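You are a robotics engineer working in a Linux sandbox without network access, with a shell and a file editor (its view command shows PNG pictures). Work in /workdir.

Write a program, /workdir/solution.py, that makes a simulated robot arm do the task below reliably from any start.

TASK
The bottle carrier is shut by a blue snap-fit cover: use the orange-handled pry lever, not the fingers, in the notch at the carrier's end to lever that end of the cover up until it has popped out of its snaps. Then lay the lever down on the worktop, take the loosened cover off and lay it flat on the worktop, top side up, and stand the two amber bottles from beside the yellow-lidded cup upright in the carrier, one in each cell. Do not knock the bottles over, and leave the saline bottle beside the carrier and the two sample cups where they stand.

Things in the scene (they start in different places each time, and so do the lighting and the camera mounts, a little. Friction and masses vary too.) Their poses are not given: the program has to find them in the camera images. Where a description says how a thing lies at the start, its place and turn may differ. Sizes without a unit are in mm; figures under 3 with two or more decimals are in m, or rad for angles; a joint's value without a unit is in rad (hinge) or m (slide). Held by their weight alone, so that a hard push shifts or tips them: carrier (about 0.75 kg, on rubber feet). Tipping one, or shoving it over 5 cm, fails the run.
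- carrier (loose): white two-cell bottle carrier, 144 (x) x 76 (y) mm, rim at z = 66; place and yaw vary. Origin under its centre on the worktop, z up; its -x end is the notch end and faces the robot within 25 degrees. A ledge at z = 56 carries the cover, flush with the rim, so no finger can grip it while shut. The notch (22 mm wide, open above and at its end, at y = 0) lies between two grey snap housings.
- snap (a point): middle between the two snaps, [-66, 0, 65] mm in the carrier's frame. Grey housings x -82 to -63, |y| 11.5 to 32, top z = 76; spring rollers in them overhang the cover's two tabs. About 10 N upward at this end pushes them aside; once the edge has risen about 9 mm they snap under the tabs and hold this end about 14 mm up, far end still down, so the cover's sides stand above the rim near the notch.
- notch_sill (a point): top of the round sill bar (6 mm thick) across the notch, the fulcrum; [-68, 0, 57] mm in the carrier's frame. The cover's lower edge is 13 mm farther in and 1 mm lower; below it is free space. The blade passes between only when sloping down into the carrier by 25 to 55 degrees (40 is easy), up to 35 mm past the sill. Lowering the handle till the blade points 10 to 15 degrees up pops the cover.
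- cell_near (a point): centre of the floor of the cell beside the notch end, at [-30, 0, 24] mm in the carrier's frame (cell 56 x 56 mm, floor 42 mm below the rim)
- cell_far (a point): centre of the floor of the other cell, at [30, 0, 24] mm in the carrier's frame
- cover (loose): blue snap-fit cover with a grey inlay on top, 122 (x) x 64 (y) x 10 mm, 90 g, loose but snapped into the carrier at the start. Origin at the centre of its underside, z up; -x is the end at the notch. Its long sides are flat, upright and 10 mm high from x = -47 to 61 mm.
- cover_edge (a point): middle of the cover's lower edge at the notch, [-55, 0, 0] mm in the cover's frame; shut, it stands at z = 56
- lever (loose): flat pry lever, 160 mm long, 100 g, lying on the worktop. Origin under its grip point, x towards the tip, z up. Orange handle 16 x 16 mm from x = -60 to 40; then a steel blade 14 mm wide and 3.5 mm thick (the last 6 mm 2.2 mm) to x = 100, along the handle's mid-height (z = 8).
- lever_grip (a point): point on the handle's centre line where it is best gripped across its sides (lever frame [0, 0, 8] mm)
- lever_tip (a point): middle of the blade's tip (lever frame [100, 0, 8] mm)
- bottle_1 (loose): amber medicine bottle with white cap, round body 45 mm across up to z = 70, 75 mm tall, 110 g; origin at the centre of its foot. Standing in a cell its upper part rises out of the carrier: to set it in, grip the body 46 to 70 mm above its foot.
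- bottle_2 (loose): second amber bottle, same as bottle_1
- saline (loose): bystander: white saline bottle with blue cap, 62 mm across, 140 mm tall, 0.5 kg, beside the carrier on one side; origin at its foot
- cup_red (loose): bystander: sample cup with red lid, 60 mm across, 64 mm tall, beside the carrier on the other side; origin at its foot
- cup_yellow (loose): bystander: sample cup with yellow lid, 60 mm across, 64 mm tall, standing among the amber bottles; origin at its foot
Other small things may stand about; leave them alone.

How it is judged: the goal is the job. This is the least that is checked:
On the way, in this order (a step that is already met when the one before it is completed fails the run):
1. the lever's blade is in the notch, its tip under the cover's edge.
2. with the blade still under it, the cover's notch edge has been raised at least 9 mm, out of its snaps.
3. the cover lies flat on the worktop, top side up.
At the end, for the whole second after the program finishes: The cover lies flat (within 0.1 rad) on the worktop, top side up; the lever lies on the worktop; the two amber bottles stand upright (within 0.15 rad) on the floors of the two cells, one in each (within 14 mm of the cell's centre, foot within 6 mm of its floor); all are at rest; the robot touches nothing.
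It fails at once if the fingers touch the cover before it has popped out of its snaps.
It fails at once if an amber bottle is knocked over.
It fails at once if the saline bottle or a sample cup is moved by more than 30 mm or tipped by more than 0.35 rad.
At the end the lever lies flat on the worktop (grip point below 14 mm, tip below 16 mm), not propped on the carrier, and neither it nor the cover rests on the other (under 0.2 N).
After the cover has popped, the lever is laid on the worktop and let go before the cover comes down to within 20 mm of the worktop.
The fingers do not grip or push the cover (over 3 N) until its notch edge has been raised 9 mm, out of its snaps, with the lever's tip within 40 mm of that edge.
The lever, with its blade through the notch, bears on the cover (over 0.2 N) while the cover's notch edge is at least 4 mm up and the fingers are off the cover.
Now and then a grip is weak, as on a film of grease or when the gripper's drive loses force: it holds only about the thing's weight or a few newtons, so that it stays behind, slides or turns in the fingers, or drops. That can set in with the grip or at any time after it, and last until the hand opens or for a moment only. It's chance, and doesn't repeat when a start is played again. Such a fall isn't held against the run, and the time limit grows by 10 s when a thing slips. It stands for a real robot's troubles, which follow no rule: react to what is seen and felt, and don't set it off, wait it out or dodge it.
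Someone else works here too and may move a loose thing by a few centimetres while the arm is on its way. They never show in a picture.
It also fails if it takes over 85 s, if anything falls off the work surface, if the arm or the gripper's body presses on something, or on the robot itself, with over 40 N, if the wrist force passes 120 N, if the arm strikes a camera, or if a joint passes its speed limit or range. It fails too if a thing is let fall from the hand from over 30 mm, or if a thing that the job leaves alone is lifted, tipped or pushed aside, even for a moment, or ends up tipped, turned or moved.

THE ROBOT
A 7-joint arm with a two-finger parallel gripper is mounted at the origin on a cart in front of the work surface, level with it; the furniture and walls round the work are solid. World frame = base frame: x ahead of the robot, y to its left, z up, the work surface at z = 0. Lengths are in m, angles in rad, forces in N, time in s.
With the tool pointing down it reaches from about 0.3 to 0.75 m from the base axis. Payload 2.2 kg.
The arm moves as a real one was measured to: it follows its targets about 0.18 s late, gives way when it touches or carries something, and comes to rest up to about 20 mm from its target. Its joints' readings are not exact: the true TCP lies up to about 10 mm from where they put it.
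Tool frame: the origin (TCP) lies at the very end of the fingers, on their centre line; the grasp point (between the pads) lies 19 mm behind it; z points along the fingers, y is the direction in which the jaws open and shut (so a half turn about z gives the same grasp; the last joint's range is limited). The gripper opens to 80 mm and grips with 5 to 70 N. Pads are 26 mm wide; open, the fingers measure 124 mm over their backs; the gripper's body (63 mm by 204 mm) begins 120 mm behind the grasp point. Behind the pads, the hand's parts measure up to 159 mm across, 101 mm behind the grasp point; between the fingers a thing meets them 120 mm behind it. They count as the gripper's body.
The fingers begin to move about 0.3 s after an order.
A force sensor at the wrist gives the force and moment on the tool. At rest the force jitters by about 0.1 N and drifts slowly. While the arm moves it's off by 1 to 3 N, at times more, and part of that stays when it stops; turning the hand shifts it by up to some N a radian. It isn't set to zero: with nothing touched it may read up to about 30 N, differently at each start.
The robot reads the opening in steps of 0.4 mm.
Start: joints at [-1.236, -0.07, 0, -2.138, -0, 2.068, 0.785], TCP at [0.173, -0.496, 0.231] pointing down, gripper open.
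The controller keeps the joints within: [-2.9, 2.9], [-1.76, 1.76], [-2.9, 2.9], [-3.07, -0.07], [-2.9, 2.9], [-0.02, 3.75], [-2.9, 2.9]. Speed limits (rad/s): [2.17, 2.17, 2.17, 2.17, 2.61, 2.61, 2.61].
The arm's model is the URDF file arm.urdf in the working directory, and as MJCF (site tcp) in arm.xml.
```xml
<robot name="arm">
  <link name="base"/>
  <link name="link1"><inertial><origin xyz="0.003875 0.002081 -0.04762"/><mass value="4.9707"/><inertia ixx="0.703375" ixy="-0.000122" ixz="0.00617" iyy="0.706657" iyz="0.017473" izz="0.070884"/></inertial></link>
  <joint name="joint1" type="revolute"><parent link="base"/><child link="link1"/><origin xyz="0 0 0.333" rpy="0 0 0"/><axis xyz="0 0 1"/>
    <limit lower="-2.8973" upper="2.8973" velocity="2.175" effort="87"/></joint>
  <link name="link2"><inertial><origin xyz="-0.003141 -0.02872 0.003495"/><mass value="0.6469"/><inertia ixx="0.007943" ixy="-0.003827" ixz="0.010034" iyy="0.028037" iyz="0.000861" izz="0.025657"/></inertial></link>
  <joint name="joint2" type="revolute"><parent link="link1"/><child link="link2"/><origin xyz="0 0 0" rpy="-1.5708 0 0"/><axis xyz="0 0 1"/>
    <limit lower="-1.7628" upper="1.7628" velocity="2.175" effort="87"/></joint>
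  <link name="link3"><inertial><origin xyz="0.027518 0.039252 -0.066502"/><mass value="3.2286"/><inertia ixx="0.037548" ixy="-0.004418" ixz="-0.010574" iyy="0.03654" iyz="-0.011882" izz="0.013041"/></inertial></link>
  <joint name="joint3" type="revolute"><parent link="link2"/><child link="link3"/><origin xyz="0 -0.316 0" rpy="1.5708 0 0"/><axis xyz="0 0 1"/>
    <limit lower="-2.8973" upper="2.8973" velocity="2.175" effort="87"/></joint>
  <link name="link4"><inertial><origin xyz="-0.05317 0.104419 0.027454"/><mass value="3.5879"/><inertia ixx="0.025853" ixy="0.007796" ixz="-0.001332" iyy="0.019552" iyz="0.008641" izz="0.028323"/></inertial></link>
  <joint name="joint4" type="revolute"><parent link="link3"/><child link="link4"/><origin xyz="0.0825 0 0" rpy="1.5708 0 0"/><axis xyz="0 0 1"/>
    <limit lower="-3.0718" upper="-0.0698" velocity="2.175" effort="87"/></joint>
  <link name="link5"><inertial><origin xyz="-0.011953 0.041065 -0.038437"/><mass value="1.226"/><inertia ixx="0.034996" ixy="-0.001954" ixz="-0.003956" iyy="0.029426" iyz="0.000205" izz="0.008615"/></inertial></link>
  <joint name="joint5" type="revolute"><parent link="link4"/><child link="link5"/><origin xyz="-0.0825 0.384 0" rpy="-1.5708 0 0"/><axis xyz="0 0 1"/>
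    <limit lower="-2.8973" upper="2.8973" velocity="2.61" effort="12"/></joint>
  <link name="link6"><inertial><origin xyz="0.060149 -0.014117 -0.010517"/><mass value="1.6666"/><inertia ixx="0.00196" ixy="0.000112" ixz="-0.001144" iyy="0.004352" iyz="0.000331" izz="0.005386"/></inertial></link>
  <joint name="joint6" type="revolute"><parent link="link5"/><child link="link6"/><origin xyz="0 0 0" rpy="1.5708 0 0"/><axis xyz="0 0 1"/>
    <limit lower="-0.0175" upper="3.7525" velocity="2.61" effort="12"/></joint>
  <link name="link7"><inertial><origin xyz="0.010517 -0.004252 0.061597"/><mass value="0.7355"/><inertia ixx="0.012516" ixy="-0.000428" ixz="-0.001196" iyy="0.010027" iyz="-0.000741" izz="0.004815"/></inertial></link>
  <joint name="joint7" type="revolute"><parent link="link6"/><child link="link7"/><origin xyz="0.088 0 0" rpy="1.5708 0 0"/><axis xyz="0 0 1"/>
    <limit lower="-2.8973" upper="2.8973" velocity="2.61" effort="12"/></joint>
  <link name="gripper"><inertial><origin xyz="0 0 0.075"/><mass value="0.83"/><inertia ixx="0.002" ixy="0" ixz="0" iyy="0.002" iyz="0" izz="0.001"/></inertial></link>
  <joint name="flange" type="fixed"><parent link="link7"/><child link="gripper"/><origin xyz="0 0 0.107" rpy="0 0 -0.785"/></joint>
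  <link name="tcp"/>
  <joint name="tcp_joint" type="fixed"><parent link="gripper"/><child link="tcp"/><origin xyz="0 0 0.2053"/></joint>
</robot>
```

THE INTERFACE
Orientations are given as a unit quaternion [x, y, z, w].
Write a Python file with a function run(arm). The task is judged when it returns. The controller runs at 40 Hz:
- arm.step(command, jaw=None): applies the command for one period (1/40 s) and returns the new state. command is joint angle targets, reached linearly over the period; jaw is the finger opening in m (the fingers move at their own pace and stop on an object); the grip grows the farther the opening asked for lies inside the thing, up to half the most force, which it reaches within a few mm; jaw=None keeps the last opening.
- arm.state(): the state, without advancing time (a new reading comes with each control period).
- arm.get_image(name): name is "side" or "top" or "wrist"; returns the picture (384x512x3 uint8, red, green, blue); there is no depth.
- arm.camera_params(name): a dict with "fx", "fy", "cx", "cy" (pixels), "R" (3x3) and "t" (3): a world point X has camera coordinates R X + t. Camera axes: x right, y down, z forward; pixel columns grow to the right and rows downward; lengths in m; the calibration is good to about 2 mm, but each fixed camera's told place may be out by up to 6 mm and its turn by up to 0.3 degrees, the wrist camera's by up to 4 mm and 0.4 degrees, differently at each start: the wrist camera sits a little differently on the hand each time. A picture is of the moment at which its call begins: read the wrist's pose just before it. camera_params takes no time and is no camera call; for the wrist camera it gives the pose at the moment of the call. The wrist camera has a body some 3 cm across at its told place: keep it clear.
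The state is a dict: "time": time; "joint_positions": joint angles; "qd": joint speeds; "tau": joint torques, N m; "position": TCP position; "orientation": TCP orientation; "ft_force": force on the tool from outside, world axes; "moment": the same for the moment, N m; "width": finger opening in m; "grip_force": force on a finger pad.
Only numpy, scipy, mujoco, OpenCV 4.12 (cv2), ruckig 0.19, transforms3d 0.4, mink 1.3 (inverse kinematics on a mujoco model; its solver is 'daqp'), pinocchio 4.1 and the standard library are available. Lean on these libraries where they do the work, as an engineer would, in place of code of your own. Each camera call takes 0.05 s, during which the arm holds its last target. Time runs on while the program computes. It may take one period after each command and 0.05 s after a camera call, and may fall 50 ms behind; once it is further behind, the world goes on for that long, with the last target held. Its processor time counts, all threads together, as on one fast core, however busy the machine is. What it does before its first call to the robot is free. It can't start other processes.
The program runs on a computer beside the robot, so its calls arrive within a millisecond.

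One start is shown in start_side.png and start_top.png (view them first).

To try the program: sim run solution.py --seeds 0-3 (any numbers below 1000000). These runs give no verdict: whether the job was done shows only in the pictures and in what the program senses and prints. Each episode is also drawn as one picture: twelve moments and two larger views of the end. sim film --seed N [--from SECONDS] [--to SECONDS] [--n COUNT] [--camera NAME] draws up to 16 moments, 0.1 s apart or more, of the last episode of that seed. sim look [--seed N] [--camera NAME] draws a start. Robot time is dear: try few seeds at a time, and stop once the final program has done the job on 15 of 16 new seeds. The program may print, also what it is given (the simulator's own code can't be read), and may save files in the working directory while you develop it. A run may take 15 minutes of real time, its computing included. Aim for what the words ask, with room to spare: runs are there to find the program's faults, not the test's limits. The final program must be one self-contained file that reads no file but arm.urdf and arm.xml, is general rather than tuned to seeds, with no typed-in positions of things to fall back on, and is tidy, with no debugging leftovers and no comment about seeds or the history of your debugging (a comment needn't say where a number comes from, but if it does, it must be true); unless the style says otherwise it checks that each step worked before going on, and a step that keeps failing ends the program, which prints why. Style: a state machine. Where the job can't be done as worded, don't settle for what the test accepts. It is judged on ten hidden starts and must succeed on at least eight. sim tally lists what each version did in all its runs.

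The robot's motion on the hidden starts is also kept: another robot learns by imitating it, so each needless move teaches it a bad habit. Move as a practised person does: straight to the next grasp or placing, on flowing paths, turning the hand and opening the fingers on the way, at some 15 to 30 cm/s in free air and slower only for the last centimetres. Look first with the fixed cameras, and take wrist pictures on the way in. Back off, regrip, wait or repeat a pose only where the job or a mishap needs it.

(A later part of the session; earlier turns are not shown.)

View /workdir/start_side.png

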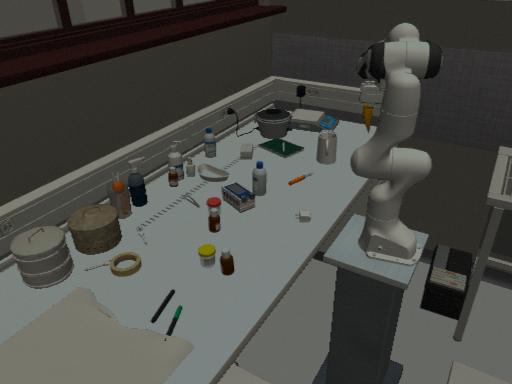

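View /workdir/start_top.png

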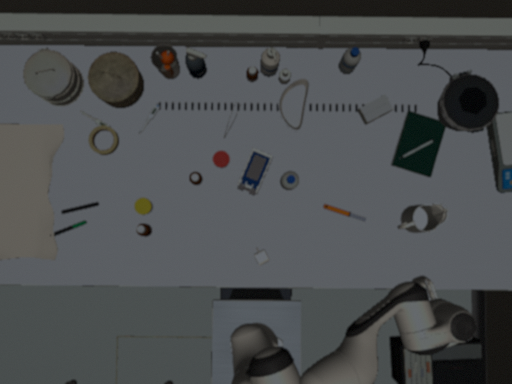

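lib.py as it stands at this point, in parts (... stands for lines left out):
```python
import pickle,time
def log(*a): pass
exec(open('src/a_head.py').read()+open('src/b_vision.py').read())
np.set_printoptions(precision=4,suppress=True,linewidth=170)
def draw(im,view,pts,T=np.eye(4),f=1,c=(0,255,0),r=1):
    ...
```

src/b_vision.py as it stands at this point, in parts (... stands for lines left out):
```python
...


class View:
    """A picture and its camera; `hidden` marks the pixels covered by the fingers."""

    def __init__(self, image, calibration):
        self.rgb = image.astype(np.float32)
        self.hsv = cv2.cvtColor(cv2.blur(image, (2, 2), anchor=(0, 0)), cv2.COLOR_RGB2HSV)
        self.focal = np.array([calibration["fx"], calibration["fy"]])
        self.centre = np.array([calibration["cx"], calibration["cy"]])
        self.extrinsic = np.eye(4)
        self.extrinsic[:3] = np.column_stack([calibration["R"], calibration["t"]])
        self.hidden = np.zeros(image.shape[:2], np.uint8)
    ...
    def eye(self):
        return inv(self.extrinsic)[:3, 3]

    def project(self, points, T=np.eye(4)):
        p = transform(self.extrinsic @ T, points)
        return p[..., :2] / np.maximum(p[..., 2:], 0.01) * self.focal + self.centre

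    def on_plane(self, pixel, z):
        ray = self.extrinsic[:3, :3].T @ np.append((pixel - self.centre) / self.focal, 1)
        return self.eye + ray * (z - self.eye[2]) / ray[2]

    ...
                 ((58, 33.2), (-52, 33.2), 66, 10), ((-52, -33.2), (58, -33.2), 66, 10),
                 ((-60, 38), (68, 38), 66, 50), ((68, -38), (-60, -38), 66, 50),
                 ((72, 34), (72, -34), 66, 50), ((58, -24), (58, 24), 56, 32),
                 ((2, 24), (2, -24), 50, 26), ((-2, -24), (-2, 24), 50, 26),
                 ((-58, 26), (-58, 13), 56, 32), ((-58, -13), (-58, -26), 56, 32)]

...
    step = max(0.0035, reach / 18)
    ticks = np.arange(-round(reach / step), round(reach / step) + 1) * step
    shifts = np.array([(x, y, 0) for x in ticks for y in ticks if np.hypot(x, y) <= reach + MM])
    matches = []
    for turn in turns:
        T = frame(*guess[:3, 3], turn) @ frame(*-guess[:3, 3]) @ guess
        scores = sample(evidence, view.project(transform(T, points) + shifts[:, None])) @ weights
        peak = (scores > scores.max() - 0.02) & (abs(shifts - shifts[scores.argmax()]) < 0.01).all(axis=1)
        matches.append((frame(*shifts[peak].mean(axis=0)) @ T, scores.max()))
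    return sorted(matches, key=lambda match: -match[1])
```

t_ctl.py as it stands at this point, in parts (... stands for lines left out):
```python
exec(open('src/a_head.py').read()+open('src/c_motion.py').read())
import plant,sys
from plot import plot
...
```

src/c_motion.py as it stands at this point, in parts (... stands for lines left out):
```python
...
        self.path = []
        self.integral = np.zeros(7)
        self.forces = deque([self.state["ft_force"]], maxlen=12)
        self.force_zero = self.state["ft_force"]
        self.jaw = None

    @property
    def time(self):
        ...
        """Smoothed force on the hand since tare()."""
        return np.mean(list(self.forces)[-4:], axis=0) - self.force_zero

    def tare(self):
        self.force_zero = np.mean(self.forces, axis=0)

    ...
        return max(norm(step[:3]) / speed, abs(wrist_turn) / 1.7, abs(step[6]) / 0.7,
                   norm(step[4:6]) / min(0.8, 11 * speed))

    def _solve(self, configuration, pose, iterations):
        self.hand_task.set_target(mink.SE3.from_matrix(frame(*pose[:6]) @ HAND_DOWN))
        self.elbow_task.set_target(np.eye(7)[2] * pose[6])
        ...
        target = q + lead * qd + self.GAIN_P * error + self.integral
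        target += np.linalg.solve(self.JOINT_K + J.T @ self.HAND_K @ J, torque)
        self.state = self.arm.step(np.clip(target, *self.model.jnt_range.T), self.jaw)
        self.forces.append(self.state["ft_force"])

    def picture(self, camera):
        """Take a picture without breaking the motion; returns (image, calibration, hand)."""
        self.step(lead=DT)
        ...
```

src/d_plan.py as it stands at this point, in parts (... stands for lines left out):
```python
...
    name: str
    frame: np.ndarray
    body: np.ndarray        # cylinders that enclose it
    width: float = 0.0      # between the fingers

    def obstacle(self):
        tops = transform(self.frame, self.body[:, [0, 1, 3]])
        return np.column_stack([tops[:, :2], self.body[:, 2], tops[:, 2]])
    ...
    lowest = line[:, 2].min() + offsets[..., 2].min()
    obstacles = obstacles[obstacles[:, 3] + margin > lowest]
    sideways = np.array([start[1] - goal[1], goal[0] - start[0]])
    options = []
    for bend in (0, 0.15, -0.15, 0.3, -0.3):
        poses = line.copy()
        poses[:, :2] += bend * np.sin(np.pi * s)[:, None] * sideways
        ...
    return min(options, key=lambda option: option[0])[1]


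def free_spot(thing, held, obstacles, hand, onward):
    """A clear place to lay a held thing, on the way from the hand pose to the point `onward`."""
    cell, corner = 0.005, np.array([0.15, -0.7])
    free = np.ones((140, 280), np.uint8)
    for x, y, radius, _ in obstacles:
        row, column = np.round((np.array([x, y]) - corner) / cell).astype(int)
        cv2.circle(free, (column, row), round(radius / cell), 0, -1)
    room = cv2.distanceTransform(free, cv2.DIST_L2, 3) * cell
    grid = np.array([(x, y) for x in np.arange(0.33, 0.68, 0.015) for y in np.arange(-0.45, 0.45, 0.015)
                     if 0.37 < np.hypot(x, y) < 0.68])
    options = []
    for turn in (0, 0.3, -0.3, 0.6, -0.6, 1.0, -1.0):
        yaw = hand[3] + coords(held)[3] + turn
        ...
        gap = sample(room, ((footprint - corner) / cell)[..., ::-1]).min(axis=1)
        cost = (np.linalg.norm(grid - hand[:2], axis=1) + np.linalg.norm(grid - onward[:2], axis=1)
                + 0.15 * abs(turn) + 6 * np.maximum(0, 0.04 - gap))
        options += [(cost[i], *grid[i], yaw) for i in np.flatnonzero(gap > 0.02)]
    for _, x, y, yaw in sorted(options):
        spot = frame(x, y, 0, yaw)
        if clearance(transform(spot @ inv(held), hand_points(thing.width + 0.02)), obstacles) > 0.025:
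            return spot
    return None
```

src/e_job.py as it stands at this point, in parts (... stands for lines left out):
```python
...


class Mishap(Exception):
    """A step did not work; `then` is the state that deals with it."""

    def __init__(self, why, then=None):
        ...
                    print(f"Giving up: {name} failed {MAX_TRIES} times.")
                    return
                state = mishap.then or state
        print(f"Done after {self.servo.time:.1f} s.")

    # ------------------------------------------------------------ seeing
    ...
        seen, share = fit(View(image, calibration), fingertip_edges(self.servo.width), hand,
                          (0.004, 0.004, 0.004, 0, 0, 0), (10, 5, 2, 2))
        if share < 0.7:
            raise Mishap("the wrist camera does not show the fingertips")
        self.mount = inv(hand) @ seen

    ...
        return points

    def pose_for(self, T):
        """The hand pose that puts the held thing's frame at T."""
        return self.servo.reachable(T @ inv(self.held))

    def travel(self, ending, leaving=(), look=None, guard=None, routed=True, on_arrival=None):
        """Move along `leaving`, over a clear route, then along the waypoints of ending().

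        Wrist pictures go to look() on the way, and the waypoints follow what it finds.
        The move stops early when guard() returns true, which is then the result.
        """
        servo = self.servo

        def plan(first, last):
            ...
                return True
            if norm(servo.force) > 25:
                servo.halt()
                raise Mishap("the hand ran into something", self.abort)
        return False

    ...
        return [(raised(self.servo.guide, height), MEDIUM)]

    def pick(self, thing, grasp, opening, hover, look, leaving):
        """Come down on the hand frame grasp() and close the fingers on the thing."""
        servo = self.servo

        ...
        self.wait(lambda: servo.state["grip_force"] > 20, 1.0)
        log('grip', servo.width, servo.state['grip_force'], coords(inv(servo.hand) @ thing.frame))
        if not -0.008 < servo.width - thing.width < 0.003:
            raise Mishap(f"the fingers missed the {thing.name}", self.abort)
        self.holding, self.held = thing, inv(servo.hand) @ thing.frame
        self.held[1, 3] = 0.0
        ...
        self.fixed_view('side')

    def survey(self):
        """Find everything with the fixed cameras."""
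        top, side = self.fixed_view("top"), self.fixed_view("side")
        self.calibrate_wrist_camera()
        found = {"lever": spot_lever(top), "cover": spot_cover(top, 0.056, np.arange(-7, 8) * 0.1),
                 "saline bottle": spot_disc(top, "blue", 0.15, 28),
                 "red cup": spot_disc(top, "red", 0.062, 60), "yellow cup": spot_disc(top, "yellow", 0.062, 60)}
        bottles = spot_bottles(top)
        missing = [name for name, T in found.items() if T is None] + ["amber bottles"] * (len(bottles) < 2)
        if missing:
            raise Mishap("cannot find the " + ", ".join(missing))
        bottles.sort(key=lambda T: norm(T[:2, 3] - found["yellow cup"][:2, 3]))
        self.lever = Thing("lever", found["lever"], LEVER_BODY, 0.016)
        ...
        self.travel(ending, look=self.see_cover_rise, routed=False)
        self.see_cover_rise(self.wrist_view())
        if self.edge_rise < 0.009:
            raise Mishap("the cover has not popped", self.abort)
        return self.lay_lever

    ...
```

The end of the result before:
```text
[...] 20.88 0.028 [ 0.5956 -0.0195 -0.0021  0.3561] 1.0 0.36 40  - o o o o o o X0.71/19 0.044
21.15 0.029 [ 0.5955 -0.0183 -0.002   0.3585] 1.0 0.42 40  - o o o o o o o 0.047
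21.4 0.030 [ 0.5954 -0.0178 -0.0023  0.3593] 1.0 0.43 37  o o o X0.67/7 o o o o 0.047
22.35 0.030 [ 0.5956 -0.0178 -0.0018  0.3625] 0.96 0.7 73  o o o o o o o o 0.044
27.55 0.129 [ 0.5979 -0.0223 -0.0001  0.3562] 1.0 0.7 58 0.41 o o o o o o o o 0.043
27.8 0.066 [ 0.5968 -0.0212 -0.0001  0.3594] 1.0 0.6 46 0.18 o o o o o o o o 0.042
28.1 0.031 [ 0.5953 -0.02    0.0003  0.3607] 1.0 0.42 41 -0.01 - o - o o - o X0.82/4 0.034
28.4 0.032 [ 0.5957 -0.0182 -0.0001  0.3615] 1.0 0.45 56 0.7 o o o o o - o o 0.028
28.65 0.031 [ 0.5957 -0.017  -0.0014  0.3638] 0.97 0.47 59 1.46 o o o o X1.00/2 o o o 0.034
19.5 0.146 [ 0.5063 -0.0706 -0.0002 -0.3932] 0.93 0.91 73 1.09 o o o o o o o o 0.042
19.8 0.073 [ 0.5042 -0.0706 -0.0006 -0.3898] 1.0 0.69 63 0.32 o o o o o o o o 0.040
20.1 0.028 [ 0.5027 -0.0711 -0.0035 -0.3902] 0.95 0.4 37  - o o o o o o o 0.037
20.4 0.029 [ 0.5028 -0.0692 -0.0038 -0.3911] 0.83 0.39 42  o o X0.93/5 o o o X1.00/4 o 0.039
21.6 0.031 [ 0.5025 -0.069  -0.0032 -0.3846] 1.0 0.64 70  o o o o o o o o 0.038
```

```bash
cd /workdir; python - <<'E'
s=open('src/b_vision.py').read()
s=s.replace("((2, 24), (2, -24), 50, 26), ((-2, -24), (-2, 24), 50, 26)","((1.6, 24), (1.6, -24), 52, 28), ((-1.6, -24), (-1.6, 24), 52, 28)")
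s=s.replace('''        scores = sample(evidence, view.project(transform(T, points) + shifts[:, None])) @ weights
''','''        x, y, depth = view.rays(transform(T, points)).T[:, None].astype(np.float32) + moves
        scores = cv2.remap(evidence, x / depth, y / depth, cv2.INTER_LINEAR) @ weights
''')
s=s.replace('''    matches = []
''','''    moves = (view.rays(shifts) - view.rays(np.zeros(3))).T[..., None].astype(np.float32)
    matches = []
''')
s=s.replace('''    def project(self, points, T=np.eye(4)):
        p = transform(self.extrinsic @ T, points)
        return p[..., :2] / np.maximum(p[..., 2:], 0.01) * self.focal + self.centre
''','''    def rays(self, points, T=np.eye(4)):
        """Homogeneous pixel coordinates of points given in the frame T."""
        return transform(self.extrinsic @ T, points) @ self.intrinsic.T

    def project(self, points, T=np.eye(4)):
        rays = self.rays(points, T)
        return rays[..., :2] / np.maximum(rays[..., 2:], 0.01)
''')
s=s.replace('''        self.focal = np.array([calibration["fx"], calibration["fy"]])
        self.centre = np.array([calibration["cx"], calibration["cy"]])
''','''        self.intrinsic = np.array([[calibration["fx"], 0, calibration["cx"]],
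                                   [0, calibration["fy"], calibration["cy"]], [0, 0, 1]])
''')
s=s.replace("np.append((pixel - self.centre) / self.focal, 1)","inv(self.intrinsic) @ np.append(pixel, 1)")
s=s.replace('''def __init__(self, image, calibration):
''','''def __init__(self, image, calibration, hand=None):
        self.hand = hand
''')
s=s.replace('''"""A picture and its camera; `hidden` marks the pixels covered by the fingers."""''','''"""A picture, its camera and the hand's frame at that moment; `hidden` marks covered pixels."""''')
open('src/b_vision.py','w').write(s)

s=open('src/c_motion.py').read()
a=s.index("    def halt("); b=s.index("    def _solve(")
s=s[:a]+'''    def brake(self, keep=0.3):
        """Drop the waypoints and all but the share `keep` of the way left to come to rest."""
        pose = self.WINDOW @ np.array(self.trail)
        self.trail.extend([pose + keep * (earlier - pose) for earlier in self.trail])
        self.guide, self.path = self.trail[-1], []

    def stop_on_contact(self):
        """Stop, and take the target back to where the hand is."""
        self.brake(0.0)
        self.guide = np.concatenate([self.state["position"], self.guide[3:]])
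        self.trail.extend([self.guide] * (len(self.trail) // 3))

    @staticmethod
    def elbow_angle(pose):
        """Roughly how far the elbow is bent; it turns fast when the arm is nearly straight."""
        axis = frame(*pose[:6])[:3, 2]
        outward = np.array([np.cos(azimuth(pose)), np.sin(azimuth(pose)), 0])
        wrist = pose[:3] + 0.312 * axis - 0.088 * (outward - (outward @ axis) * axis)
        return 2 * np.arccos(min(0.99, norm(wrist - (0, 0, 0.333)) / 0.72))

    def duration(self, a, b, speed):
        step = b - a
        wrist_turn = step[3] - wrap(azimuth(b) - azimuth(a))
        return max(norm(step[:3]) / speed, abs(wrist_turn) / 1.6, abs(step[6]) / 0.7,
                   norm(step[4:6]) / min(0.8, 11 * speed),
                   abs(self.elbow_angle(b) - self.elbow_angle(a)) / 1.0)

'''+s[b:]
s=s.replace('''        self.force_zero = self.state["ft_force"]
''','''        self.force_zero = self.state["ft_force"]
        self.grip_forces = deque([0.0], maxlen=2)
''')
s=s.replace('''        self.forces.append(self.state["ft_force"])
''','''        self.forces.append(self.state["ft_force"])
        self.grip_forces.append(self.state["grip_force"])
''')
s=s.replace('''    def tare(self):''','''    @property
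    def grip_force(self):
        return max(self.grip_forces)

    def tare(self):''')
open('src/c_motion.py','w').write(s)

s=open('src/d_plan.py').read()
s=s.replace('''    width: float = 0.0      # between the fingers
''','''    width: float = 0.0      # between the fingers
    opening: float = 0.0    # of the fingers, to come down round it
''')
s=s.replace('''def free_spot(thing, held, obstacles, hand, onward):
    """A clear place to lay a held thing, on the way from the hand pose to the point `onward`."""''','''def free_spot(thing, held, obstacles, hand, onward):
    """A clear place to stand a held thing, on the way from the hand pose to the point `onward`."""''')
s=s.replace('''    for x, y, radius, _ in obstacles:
        row, column = np.round((np.array([x, y]) - corner) / cell).astype(int)
        cv2.circle(free, (column, row), round(radius / cell), 0, -1)
''','''    for row, column, radius in np.round((obstacles[:, :3] - (*corner, 0)) / cell).astype(int).tolist():
        cv2.circle(free, (column, row), radius, 0, -1)
''')
a=s.index("    grid = np.array([(x, y) for x in np.arange(0.33"); b=s.index("    options = []\n    for turn in (0, 0.3")
s=s[:a]+'''    grid = np.mgrid[0.3:0.7:0.012, -0.5:0.5:0.012].reshape(2, -1).T
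    grid = grid[abs(np.linalg.norm(grid, axis=1) - 0.535) < 0.165]
'''+s[b:]
s=s.replace('''        options += [(cost[i], *grid[i], yaw) for i in np.flatnonzero(gap > 0.02)]
    for _, x, y, yaw in sorted(options):''','''        options.append(np.column_stack([cost, grid, np.full(len(grid), yaw)])[gap > 0.02])
    options = np.vstack(options)
    for _, x, y, yaw in options[options[:, 0].argsort()]:''')
s=s.replace("hand_points(thing.width + 0.02)), obstacles) > 0.025","hand_points(thing.opening)), obstacles) > 0.022")
open('src/d_plan.py','w').write(s)
E
cat > src/e_job.py <<'E'
# ---------------------------------------------------------------- the job

COVER_SEAT = frame(z=0.056)             # the shut cover in the carrier's frame
COVER_HINGE = (0.061, 0, 0)             # the cover's far edge, about which it rises
COVER_SPAN = 0.116                      # from that edge to the edge at the notch
SILL_AXIS = frame(-0.068, 0, 0.054)
CELLS = (frame(0.03, 0, 0.024), frame(-0.03, 0, 0.024))
LEVER_GRIP = frame(0.008, 0, 0.004)     # the hand in the lever's frame
BOTTLE_GRIP = frame(z=0.051)
ENTRY_SLOPE = np.radians(42)
WEDGED_SLOPE = np.radians(16)           # here sill and cover hold the lever without the hand
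MAX_TRIES = 4


class Mishap(Exception):
    """A step did not work; `then` is the state that deals with it."""

    def __init__(self, why, then=None):
        super().__init__(why)
        self.then = then


class GiveUp(Exception):
    """The job cannot go on."""


def raised(pose, height):
    return pose + np.eye(7)[2] * height


def level(T):
    return frame(*coords(T)[:4])


def tilt(T):
    return np.arccos(min(1.0, T[2, 2]))


def apart(A, B):
    """Horizontal distance between two frames."""
    return norm(A[:2, 3] - B[:2, 3])


class Job:
    """The state machine. Each state is a method that returns the next state or raises Mishap."""

    def __init__(self, arm):
        self.servo = Servo(arm)
        self.mount = np.eye(4)      # where the wrist camera sees the hand, in the hand's frame
        self.seen_at = -np.inf      # when the goal of the present move was last seen
        self.holding = None         # the thing in the hand
        self.held = self.gripped = None     # its frame in the hand: latest, and when it last slid
        self.picked_at = None       # the hand pose at which it was gripped
        self.slid = False
        self.lost = None            # the thing to be found again
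        self.blade_depth, self.last_slope = 0.026, np.radians(-14)
        self.popped = self.lever_laid = self.cover_laid = False
        self.seated = {}            # bottle: its cell

    def run(self):
        state, failures = self.survey, Counter()
        try:
            while state:
                log('state', state.__name__)
                try:
                    state = state()
                except Mishap as mishap:
                    step = state.__name__
                    print(f"{self.servo.time:.1f} s, {step}: {mishap}")
                    failures[step] += 1
                    if failures[step] > MAX_TRIES:
                        raise GiveUp(f"{step} keeps failing ({mishap})")
                    state = mishap.then or state
            print(f"Done after {self.servo.time:.1f} s.")
        except GiveUp as reason:
            print(f"Stopped: {reason}.")

    def next_task(self):
        if not (self.popped and self.lever_laid):
            return self.take_lever
        if not self.cover_laid:
            return self.take_cover
        return self.take_bottle if len(self.seated) < len(CELLS) else self.finish

    # ------------------------------------------------------------ seeing

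    def fixed_view(self, camera):
        return View(*self.servo.picture(camera))

    def wrist_view(self):
        view = View(*self.servo.picture("wrist"))
        view.extrinsic = view.extrinsic @ view.hand @ self.mount @ inv(view.hand)
        for side in (-1, 1):
            view.hide(finger_outline(self.servo.width, side), view.hand)
        if self.holding:
            self.see_held(view)
        return view

    def calibrate_wrist_camera(self):
        view = View(*self.servo.picture("wrist"))
        seen, share = fit(view, fingertip_edges(self.servo.width), view.hand,
                          (0.004, 0.004, 0.004, 0, 0, 0), (10, 5, 2, 2))
        if share < 0.7:
            raise Mishap("the wrist camera does not show the fingertips")
        self.mount = inv(view.hand) @ seen

    def see_held(self, view):
        """Measure how the held thing sits in the hand, and mask what it covers."""
        if self.holding in self.bottles:
            view.hide(BOTTLE_OUTLINE, view.hand @ self.held)
            return
        edges = (LEVER if self.holding is self.lever else COVER).edges
        pads = transform(inv(self.gripped), (0, 0, 0.005))
        T, share = fit(view, edges, view.hand @ self.gripped, (0.003, 0.001, 0.002, 0.02, 0.01, 0), pivot=pads)
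        if share < 0.8:
            guesses = (view.hand @ frame(pitch=turn) @ self.gripped for turn in (0, 0.2, -0.2, 0.45, -0.45, 0.8))
            turned, turned_share = max((fit(view, edges, guess, (0.006, 0.001, 0.006, 0.03, 0.2, 0), pivot=pads)
                                        for guess in guesses), key=lambda result: result[1])
            if turned_share > max(0.7, share + 0.15):
                T, share = turned, turned_share
                self.slid |= tilt(inv(view.hand @ self.gripped) @ T) > 0.1
                self.gripped = inv(view.hand) @ T
        log('held', share, coords(inv(view.hand) @ T))
        if share > 0.6:
            self.held = inv(view.hand) @ T
        if self.holding is self.lever:
            view.hide(patch((-60, 102), (-9, 9), 10), view.hand @ self.held)

    def see_lever(self, view):
        overhead = apart(view.hand, self.lever.frame) < 0.1
        T, share = locate(view, LEVER, self.lever.frame, (0.02, 0.02, 0.006 * overhead, 0.3, 0, 0))
        if share:
            self.lever.frame = T
        return share > 0

    def place_carrier(self, T):
        self.carrier.frame = T
        for bottle, cell in self.seated.items():
            bottle.frame = T @ cell

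    def place_cover_on_carrier(self, T):
        hinge = frame(*COVER_HINGE)
        self.cover.frame = T
        self.place_carrier(level(T @ hinge) @ inv(COVER_SEAT @ hinge))

    @property
    def edge_rise(self):
        return -self.cover.frame[2, 0] * COVER_SPAN

    def see_shut_cover(self, view):
        T, share = locate(view, SHUT_COVER, self.carrier.frame @ COVER_SEAT, (0.02, 0.02, 0.003, 0.1, 0, 0))
        if share:
            self.place_cover_on_carrier(T)
        return share > 0

    def see_cover_rise(self, view):
        T, share = fit(view, COVER.edges, self.cover.frame, (0.003, 0.005, 0, 0.02, 0.1, 0),
                       (10, 5, 2, 2), COVER_HINGE)
        log('rise', share, coords(T), -T[2, 0] * 116)
        if share > 0.6:
            self.place_cover_on_carrier(T)
        return share > 0.6

    def cover_rests_on_snaps(self):
        x, y, z, yaw, _, roll = coords(inv(self.carrier.frame) @ self.cover.frame @ frame(*COVER_HINGE))
        return abs(x - 0.061) < 0.005 and abs(y) < 0.004 and abs(z - 0.056) < 0.005 and abs(yaw) < 0.06

    def see_loose_cover(self, view):
        on_snaps = self.cover_rests_on_snaps()
        overhead = apart(view.hand, self.cover.frame) < 0.06
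        T, share = locate(view, COVER, self.cover.frame, (0.02, 0.02, 0.004, 0.3, 0.03 * overhead, 0))
        if share and on_snaps:
            self.place_cover_on_carrier(T)
        elif share:
            self.cover.frame = T
        return share > 0

    def see_open_carrier(self, view):
        if apart(view.hand, self.carrier.frame) > 0.17:
            return False
        for bottle in self.seated:
            view.hide(BOTTLE_OUTLINE, bottle.frame)
        shape = carrier_shape(transform(inv(self.carrier.frame), view.eye))
        T, share = locate(view, shape, self.carrier.frame, (0.02, 0.02, 0.002, 0.1, 0, 0))
        if share > 0.8:
            self.place_carrier(T)
        return share > 0.8

    def see_bottle(self, view, bottle, reach=0.052):
        for other in self.bottles:
            if other is not bottle and apart(other.frame, bottle.frame) < reach + 0.03:
                view = view.without(ring(20, 58), other.frame)
        T, score = search(view, bottle_shape(view.eye - bottle.frame[:3, 3]), bottle.frame, reach)[0]
        T, share = fit_bottle(view, T, 0.003)
        log('bottle', score, share, coords(T))
        if score > 0.5 and share > 0.7:
            bottle.frame = T
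        return score > 0.5 and share > 0.7

    def bottle_in_cell(self, view, cell):
        """Whether a bottle's shoulder and cap show where they belong in this cell."""
        T = self.carrier.frame @ cell
        score = search(view, bottle_shape(view.eye - T[:3, 3]), T, 0.009)[0][1]
        log('in cell', score)
        return score > 0.5

    def blade_in_notch(self, lever):
        """(slope, depth past the sill) if the lever's frame puts its blade in the notch."""
        T = inv(self.carrier.frame @ SILL_AXIS) @ lever
        along, across, above = transform(inv(T), (0, 0, 0))
        if 0.06 < along < 0.094 and abs(across) < 0.009 and abs(above - 0.003) < 0.009 and T[0, 0] > 0.6:
            return coords(T)[4], 0.1 - along
        return None

    def lever_over_sill(self, slope, depth, gap=0.0):
        """The lever's frame with its tip `depth` past the sill and its blade `gap` off it."""
        return self.carrier.frame @ SILL_AXIS @ frame(pitch=slope) @ frame(depth - 0.1, 0, gap - 3.25 * MM)

    # ------------------------------------------------------------ moving

    def obstacles(self, *ignored):
        things = [t for t in self.things if t is not self.holding and t not in ignored]
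        return np.vstack([self.clutter] + [t.obstacle() for t in things])

    def moving_points(self):
        points = hand_points(max(self.servo.width, self.servo.jaw or 0))
        if self.holding:
            points = np.vstack([points, transform(self.held, self.holding.underside())])
        return points

    def pose_for(self, T):
        """The hand pose that puts the held thing's frame at T."""
        return self.servo.reachable(T @ inv(self.held))

    def lift_off(self, height):
        return [(raised(self.servo.guide, height), MEDIUM)]

    def wait(self, condition, timeout):
        end = self.servo.time + timeout
        while not condition() and self.servo.time < end:
            self.servo.step()
        return condition()

    def check_grip(self, needs_firm_grip):
        servo, thing = self.servo, self.holding
        if servo.width < thing.width - 0.009:
            servo.brake()
            thing.frame, self.lost, self.holding = servo.hand @ self.held, thing, None
            raise Mishap(f"the {thing.name} slipped out", self.find_again)
        if servo.grip_force < 15 or self.slid:
            just_lifted = norm(servo.state["position"] - self.picked_at[:3]) < 0.012
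            if needs_firm_grip() or just_lifted and self.picked_at is not None and servo.guide[2] > self.picked_at[2] + MM:
                servo.brake(0.15 if just_lifted else 0.5)
                raise Mishap(f"the grip on the {thing.name} is weak", self.put_down)

    def travel(self, ending, leaving=(), routed=True, look=None, guard=None, on_arrival=None,
               needs_firm_grip=lambda: False):
        """Move along `leaving`, over a clear route, then along the waypoints of ending().

        Wrist pictures go to look() on the way, and the waypoints follow what it finds. A routed
        move goes past its first ending waypoint only once look() has seen the goal.
        Returns "arrived", "unseen", or "stopped" when guard() came true.
        """
        servo = self.servo

        def plan(first):
            start = first[-1][0] if first else servo.guide
            way = route(start, last[0][0], self.moving_points(), self.obstacles()) if routed else []
            servo.follow([*first, *((pose, FAST) for pose in way[:-1]), *last])
            return last[0][0]

        last = ending()
        planned_for = plan(leaving)
        cleared, next_picture, blind = not (routed and look), servo.time + 0.25, 0
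        while not servo.arrived:
            cleared = cleared or len(servo.path) <= len(last) and servo.time - self.seen_at < 0.6
            servo.spare = 0 if cleared else len(last) - 1
            if servo.path and servo.time >= next_picture and (look or self.holding):
                view = self.wrist_view()
                next_picture = servo.time + 0.17
                if look and look(view):
                    self.seen_at = servo.time
                elif not cleared and len(servo.path) < len(last):
                    blind += 1
                    if blind > 3:
                        servo.follow([])
                        return "unseen"
                before, last = last, ending()
                if routed and norm(last[0][0][:3] - planned_for[:3]) > 0.02:
                    planned_for = plan([])
                else:
                    on_route = servo.path[:-len(last)]
                    shift = (last[0][0] - before[0][0]) / (len(on_route) + 1)
                    servo.follow([(pose + shift * (i + 1), speed) for i, (pose, speed) in enumerate(on_route)]
                                 + last[-max(1, len(servo.path)):])
            else:
                servo.step()
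            if on_arrival and not servo.path:
                on_arrival()
            if self.holding:
                self.check_grip(needs_firm_grip)
            if guard and guard():
                servo.stop_on_contact()
                return "stopped"
            if norm(servo.force) > 25:
                servo.stop_on_contact()
                raise Mishap("the hand ran into something", self.back_off)
        return "arrived"

    def pick(self, thing, grasp, hover, look):
        """Come down on the hand frame grasp() and close the fingers on the thing."""
        servo = self.servo
        offset = transform(inv(grasp()), servo.state["position"])
        regrip = (norm(offset[:2]) < 0.009 and offset[2] < hover and servo.width > thing.width
                  and tilt(inv(grasp()) @ servo.hand) < 0.7
                  and abs(servo.reachable(grasp())[3] - servo.guide[3]) < 0.25)

        def ending():
            pose = servo.reachable(grasp())
            above = [(raised(pose, hover), FAST), (raised(pose, 0.014), MEDIUM)]
            return ([] if regrip else above) + [(pose, SLOW * (2 if regrip else 1))]

        def close():
            servo.jaw = thing.width - 0.014

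        def touching():
            if len(servo.path) > 1:
                servo.tare()
            return servo.force[2] > 7

        servo.jaw = thing.opening
        servo.tare()
        lift = 0.05 if servo.guide[2] > 0.04 else 0.025
        leaving = [] if regrip or servo.guide[2] > 0.09 else self.lift_off(lift)
        outcome = self.travel(ending, leaving, not regrip, look, touching, close)
        if outcome == "stopped" and norm(transform(inv(grasp()), servo.state["position"])) < 0.005:
            outcome = "arrived"
            close()
        if outcome == "arrived":
            self.wait(lambda: servo.grip_force > 20, 0.7)
        log('grip', outcome, servo.width, servo.grip_force, coords(inv(servo.hand) @ thing.frame))
        if outcome != "arrived" or not -0.008 < servo.width - thing.width < 0.003:
            self.lost = thing
            why = {"arrived": "the fingers missed", "stopped": "the fingers bumped on the way to", "unseen": "cannot see"}
            raise Mishap(f"{why[outcome]} the {thing.name}", self.find_again)
        self.holding, self.picked_at, self.slid = thing, servo.guide, False
        self.held = inv(servo.hand) @ thing.frame
        self.held[1, 3] = 0.0
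        if thing in self.bottles:
            self.held = frame(*self.held[:3, 3])
        self.gripped = self.held

    def lower(self, target, hover, leaving, slow_from=0.01, **options):
        """Lower the held thing towards the frame target() until it is felt to stand.

        Returns the outcome of the move, and how high above the target the thing then is.
        """
        servo = self.servo

        def ending():
            pose = self.pose_for(target())
            return [(raised(pose, hover), FAST), (raised(pose, slow_from), MEDIUM), (raised(pose, -0.014), 0.033)]

        def height():
            return (servo.hand @ self.held)[2, 3] - target()[2, 3]

        def landed():
            if len(servo.path) > 2 or servo.path and height() > hover - 0.005:
                servo.tare()
            return servo.force[2] > (2.5 if len(servo.path) < 2 and height() < slow_from - 0.003 else 7)

        outcome = self.travel(ending, leaving, guard=landed, **options)
        log('landed', outcome, height(), servo.force)
        return outcome, height()

    def let_go(self):
        servo, thing = self.servo, self.holding
        thing.frame, self.holding = servo.hand @ self.held, None
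        servo.jaw = thing.opening
        self.wait(lambda: servo.width > thing.width + 0.001, 1.0)
        return thing

    def lay_on_worktop(self, leaving, onward, slow_from=0.01):
        """Set the held thing down on the clear spot that is least out of the way, and let go."""
        start = leaving[-1][0] if leaving else self.servo.guide
        spot = free_spot(self.holding, self.held, self.obstacles(), start, start if onward is None else onward)
        if spot is None:
            raise GiveUp(f"there is no clear place for the {self.holding.name}")
        outcome, height = self.lower(lambda: spot, slow_from + 0.022, leaving, slow_from)
        if height > 0.025:
            self.clutter = np.vstack([self.clutter, (*spot[:2, 3], 0.03, height)])
            raise Mishap(f"something is in the way of the {self.holding.name}", self.back_off)
        return self.let_go()

    def lies_flat(self, thing, shape):
        """Look whether a thing that was just let go lies flat on the worktop."""
        T, share = locate(self.wrist_view(), shape, level(thing.frame), (0.01, 0.01, 0.006, 0.1, 0.05, 0.02), 0.02)
        if share:
            thing.frame = T
        return share and T[2, 3] < 0.008 and tilt(T) < 0.09

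    # ------------------------------------------------------------ states of the job

    def survey(self):
        """Find everything with the fixed cameras."""
        top, side = self.fixed_view("top"), self.fixed_view("side")
        self.calibrate_wrist_camera()
        found = {"lever": spot_lever(top), "cover": spot_cover(top, 0.056, np.arange(-7, 8) * 0.1),
                 "saline bottle": spot_disc(top, "blue", 0.15, 28),
                 "red cup": spot_disc(top, "red", 0.062, 60), "yellow cup": spot_disc(top, "yellow", 0.062, 60)}
        bottles = spot_bottles(top)
        missing = [name for name, T in found.items() if T is None] + ["amber bottles"] * (len(bottles) < 2)
        if missing:
            raise Mishap("cannot find the " + ", ".join(missing))
        bottles.sort(key=lambda T: apart(T, found["yellow cup"]))
        self.lever = Thing("lever", found["lever"], LEVER_BODY, 0.016, 0.044)
        self.cover = Thing("cover", found["cover"], COVER_BODY, 0.064, 0.08)
        self.carrier = Thing("carrier", found["cover"] @ inv(COVER_SEAT), CARRIER_BODY)
        self.bottles = [Thing("bottle", T, BOTTLE_BODY, 0.045, 0.068) for T in bottles[:2]]
        self.things = [self.lever, self.cover, self.carrier, *self.bottles,
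                       Thing("saline bottle", found["saline bottle"], SALINE_BODY),
                       *(Thing(cup, found[cup], CUP_BODY) for cup in ("red cup", "yellow cup"))]
        self.clutter = map_clutter(top, side, np.vstack([thing.obstacle() for thing in self.things]))
        return self.take_lever

    def take_lever(self):
        self.lever_laid = False
        self.pick(self.lever, lambda: self.lever.frame @ LEVER_GRIP, 0.05, self.see_lever)
        if self.popped:
            return self.lay_lever
        return self.pry if self.blade_in_notch(self.lever.frame) else self.insert_blade

    def blade_path(self, *waypoints):
        """Waypoints from (slope, depth in mm, gap in mm, speed)."""
        return [(self.pose_for(self.lever_over_sill(slope, depth * MM, gap * MM)), speed)
                for slope, depth, gap, speed in waypoints]

    def insert_blade(self):
        """Drop the tip between sill and cover, then slide it in along the sill."""
        servo = self.servo
        handle_end = transform(self.carrier.frame, patch((-200, -185, -170), (-8, 8), 20))
        if clearance(handle_end, self.clutter) < 0.005:
            self.blade_depth = 0.031    # a deeper blade pops the cover before the handle is so low

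        def ending():
            return self.blade_path((ENTRY_SLOPE - 0.08, -16, 38, FAST), (ENTRY_SLOPE, -3, 14, 0.09),
                                   (ENTRY_SLOPE, 1, 0.5, 0.035), (ENTRY_SLOPE, self.blade_depth / MM, 0.5, SLOW))

        def blocked():
            if len(servo.path) > 3:
                servo.tare()
            return norm(servo.force) > 8

        leaving = self.lift_off(0.03) if servo.guide[2] < 0.09 else []
        outcome = self.travel(ending, leaving, look=self.see_shut_cover, guard=blocked, needs_firm_grip=lambda: True)
        if outcome == "unseen":
            raise Mishap("cannot see the notch", self.find_carrier)
        notch = self.blade_in_notch(servo.hand @ self.held)
        log('notch', outcome, notch)
        if not notch or notch[1] < 0.02:
            raise Mishap("the blade did not go in", self.back_off)
        return self.pry

    def pry(self):
        """Lower the handle about the sill until the cover is seen to jump out of its snaps."""
        slope, depth = self.blade_in_notch(self.servo.hand @ self.held) or (ENTRY_SLOPE, self.blade_depth)
        if depth < 0.02 and not self.popped:
            raise Mishap("the blade is not far enough under the cover", self.back_off)
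        slopes = np.arange(self.last_slope, max(slope - 0.03, self.last_slope + 0.01), 0.07)[::-1]
        depth = min(depth, self.blade_depth + 0.002) / MM

        def look(view):
            if self.see_cover_rise(view) and self.edge_rise > 0.0115:
                self.popped = True
                return True

        def ending():
            return self.blade_path(*((slope, depth, 0, SLOW if slope > 0 else 0.025) for slope in slopes))

        self.travel(ending, routed=False, look=look, guard=lambda: self.popped, needs_firm_grip=lambda: True)
        if not self.popped:
            self.popped = self.see_cover_rise(self.wrist_view()) and self.edge_rise > 0.009
        if not self.popped:
            self.last_slope = max(self.last_slope - np.radians(3), np.radians(-20))
            raise Mishap("the cover has not popped")
        return self.lay_lever

    def way_out_of_notch(self):
        notch = self.blade_in_notch(self.servo.hand @ self.held)
        if not notch:
            return self.lift_off(0.03)
        slope = notch[0] / 2 if self.popped else max(notch[0], np.radians(30))
        turn = [] if self.popped else [(slope, notch[1] / MM, 0, SLOW)]
        return self.blade_path(*turn, (slope, 6, 1, 0.09), (max(slope, 0), -15, 6, MEDIUM),
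                               (max(slope, 0), -32, 26, MEDIUM))

    def lay_lever(self):
        self.lay_on_worktop(self.way_out_of_notch(), self.carrier.frame[:3, 3])
        self.lever_laid = self.lies_flat(self.lever, LEVER)
        if not self.lever_laid:
            self.lost = self.lever
            raise Mishap("the lever does not lie flat", self.find_again)
        return self.next_task()

    def take_cover(self):
        def grasp():
            if self.cover_rests_on_snaps():
                return self.carrier.frame @ frame(-0.022, 0, 0.0685)
            return self.cover.frame @ frame(-0.01, 0, 0.0035)

        def look(view):
            seen = self.see_loose_cover(view)
            if seen and self.cover_rests_on_snaps() and self.edge_rise < 0.006:
                self.popped = False
                self.servo.brake()
                raise Mishap("the cover is still in its snaps", self.take_lever)
            return seen

        self.pick(self.cover, grasp, 0.04, look)
        return self.lay_cover

    def lay_cover(self):
        onward = min((bottle.frame for bottle in self.bottles), key=lambda T: apart(T, self.carrier.frame))
        self.lay_on_worktop(self.lift_off(0.03), onward[:3, 3])
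        self.cover_laid = self.lies_flat(self.cover, COVER)
        if not self.cover_laid:
            self.lost = self.cover
            raise Mishap("the cover does not lie flat", self.find_again)
        return self.next_task()

    def best_bottle_grasp(self, bottles):
        """(bottle, hand yaw) with room for the fingers and little turning."""
        carrier_yaw, here = coords(self.carrier.frame)[3], self.servo.guide

        def merit(option):
            bottle, yaw = option
            grasp = frame(*bottle.frame[:3, 3], yaw) @ BOTTLE_GRIP
            gap = clearance(transform(grasp, hand_points(bottle.opening)), around[bottle], 0.028)
            turning = abs(yaw - carrier_yaw) + abs(yaw - here[3])
            return gap - 0.003 * turning - 0.02 * norm(grasp[:2, 3] - here[:2])

        around = {bottle: near(self.obstacles(bottle), bottle.frame[None, :3, 3], 0.15) for bottle in bottles}
        yaws = [here[3], *(carrier_yaw + np.arange(-7, 11) * 0.2)]
        choice = max(((bottle, yaw) for bottle in bottles for yaw in yaws), key=merit)
        log('choice', choice[1], merit(choice))
        return choice

    def take_bottle(self):
        waiting = [bottle for bottle in self.bottles if bottle not in self.seated]
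        bottle, yaw = self.best_bottle_grasp(waiting)
        chosen_for = [b.frame for b in waiting]

        def look(view):
            nonlocal yaw, chosen_for
            seen = {b: self.see_bottle(view, b) for b in waiting if b is bottle or apart(b.frame, bottle.frame) < 0.16}
            if max(apart(b.frame, T) for b, T in zip(waiting, chosen_for)) > 0.015:
                yaw, chosen_for = self.best_bottle_grasp([bottle])[1], [b.frame for b in waiting]
            return seen[bottle]

        self.pick(bottle, lambda: frame(*bottle.frame[:3, 3], yaw) @ BOTTLE_GRIP, 0.065, look)
        return self.seat_bottle

    def free_cell(self):
        return next(cell for cell in CELLS if all(cell is not taken for taken in self.seated.values()))

    def seat_bottle(self):
        cell = self.free_cell()

        def target():
            return self.carrier.frame @ cell

        leaving = self.lift_off(0.04) if self.servo.guide[2] < 0.09 else []
        outcome, height = self.lower(target, 0.068, leaving, look=self.see_open_carrier,
                                     needs_firm_grip=lambda: apart(self.servo.hand, target()) > 0.08)
        if outcome == "unseen":
            raise Mishap("cannot see the cell", self.find_carrier)
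        if height > 0.021:
            raise Mishap("the bottle did not go into its cell", self.back_off)
        bottle = self.let_go()
        if not self.bottle_in_cell(self.wrist_view(), cell):
            self.lost = bottle
            raise Mishap("the bottle does not stand in its cell", self.find_again)
        self.seated[bottle] = cell
        return self.next_task()

    def finish(self):
        leaving = self.lift_off(0.06)
        self.travel(lambda: leaving, routed=False)
        return None

    # ------------------------------------------------------------ states that deal with mishaps

    def carry_on(self):
        """The state that goes on with whatever is in the hand."""
        if self.holding is None:
            return self.next_task()
        if self.holding is self.lever:
            return self.lay_lever if self.popped else self.insert_blade
        return self.lay_cover if self.holding is self.cover else self.seat_bottle

    def back_off(self):
        away = self.way_out_of_notch() if self.holding is self.lever else self.lift_off(0.035)
        self.servo.tare()
        self.travel(lambda: away, routed=False)
        return self.carry_on()

    def put_down(self):
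        """The grip is weak: rest the thing on the nearest support and open the hand for a new grip."""
        servo = self.servo
        notch = self.holding is self.lever and self.blade_in_notch(servo.hand @ self.held)
        if notch and notch[1] > 0.014:
            rest = self.blade_path((min(notch[0], WEDGED_SLOPE), max(notch[1] / MM, 24), 0, SLOW))
            self.travel(lambda: rest, routed=False)
            self.let_go()
        elif norm(servo.guide[:2] - self.picked_at[:2]) < 0.006:
            back = [(self.picked_at, 2 * SLOW)]
            servo.tare()
            self.travel(lambda: back, routed=False, guard=lambda: servo.force[2] > 4)
            self.let_go()
        else:
            self.lay_on_worktop(self.way_out_of_notch() if notch else [], None, 0.02)
        self.lost = min(self.things, key=lambda thing: np.inf if not thing.width else apart(thing.frame, servo.hand))
        return self.find_again

    def find_carrier(self):
        """Look at the carrier from straight above."""
        overhead = self.servo.reachable(self.carrier.frame @ frame(-0.04, 0, 0.2))
        self.travel(lambda: [(overhead, FAST)])
        view = self.wrist_view()
        if not (self.see_open_carrier(view) if self.cover_laid else self.see_shut_cover(view)):
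            raise Mishap("cannot find the carrier")
        return self.carry_on()

    def find_again(self):
        raise GiveUp('todo')


def run(arm):
    Job(arm).run()
E
```

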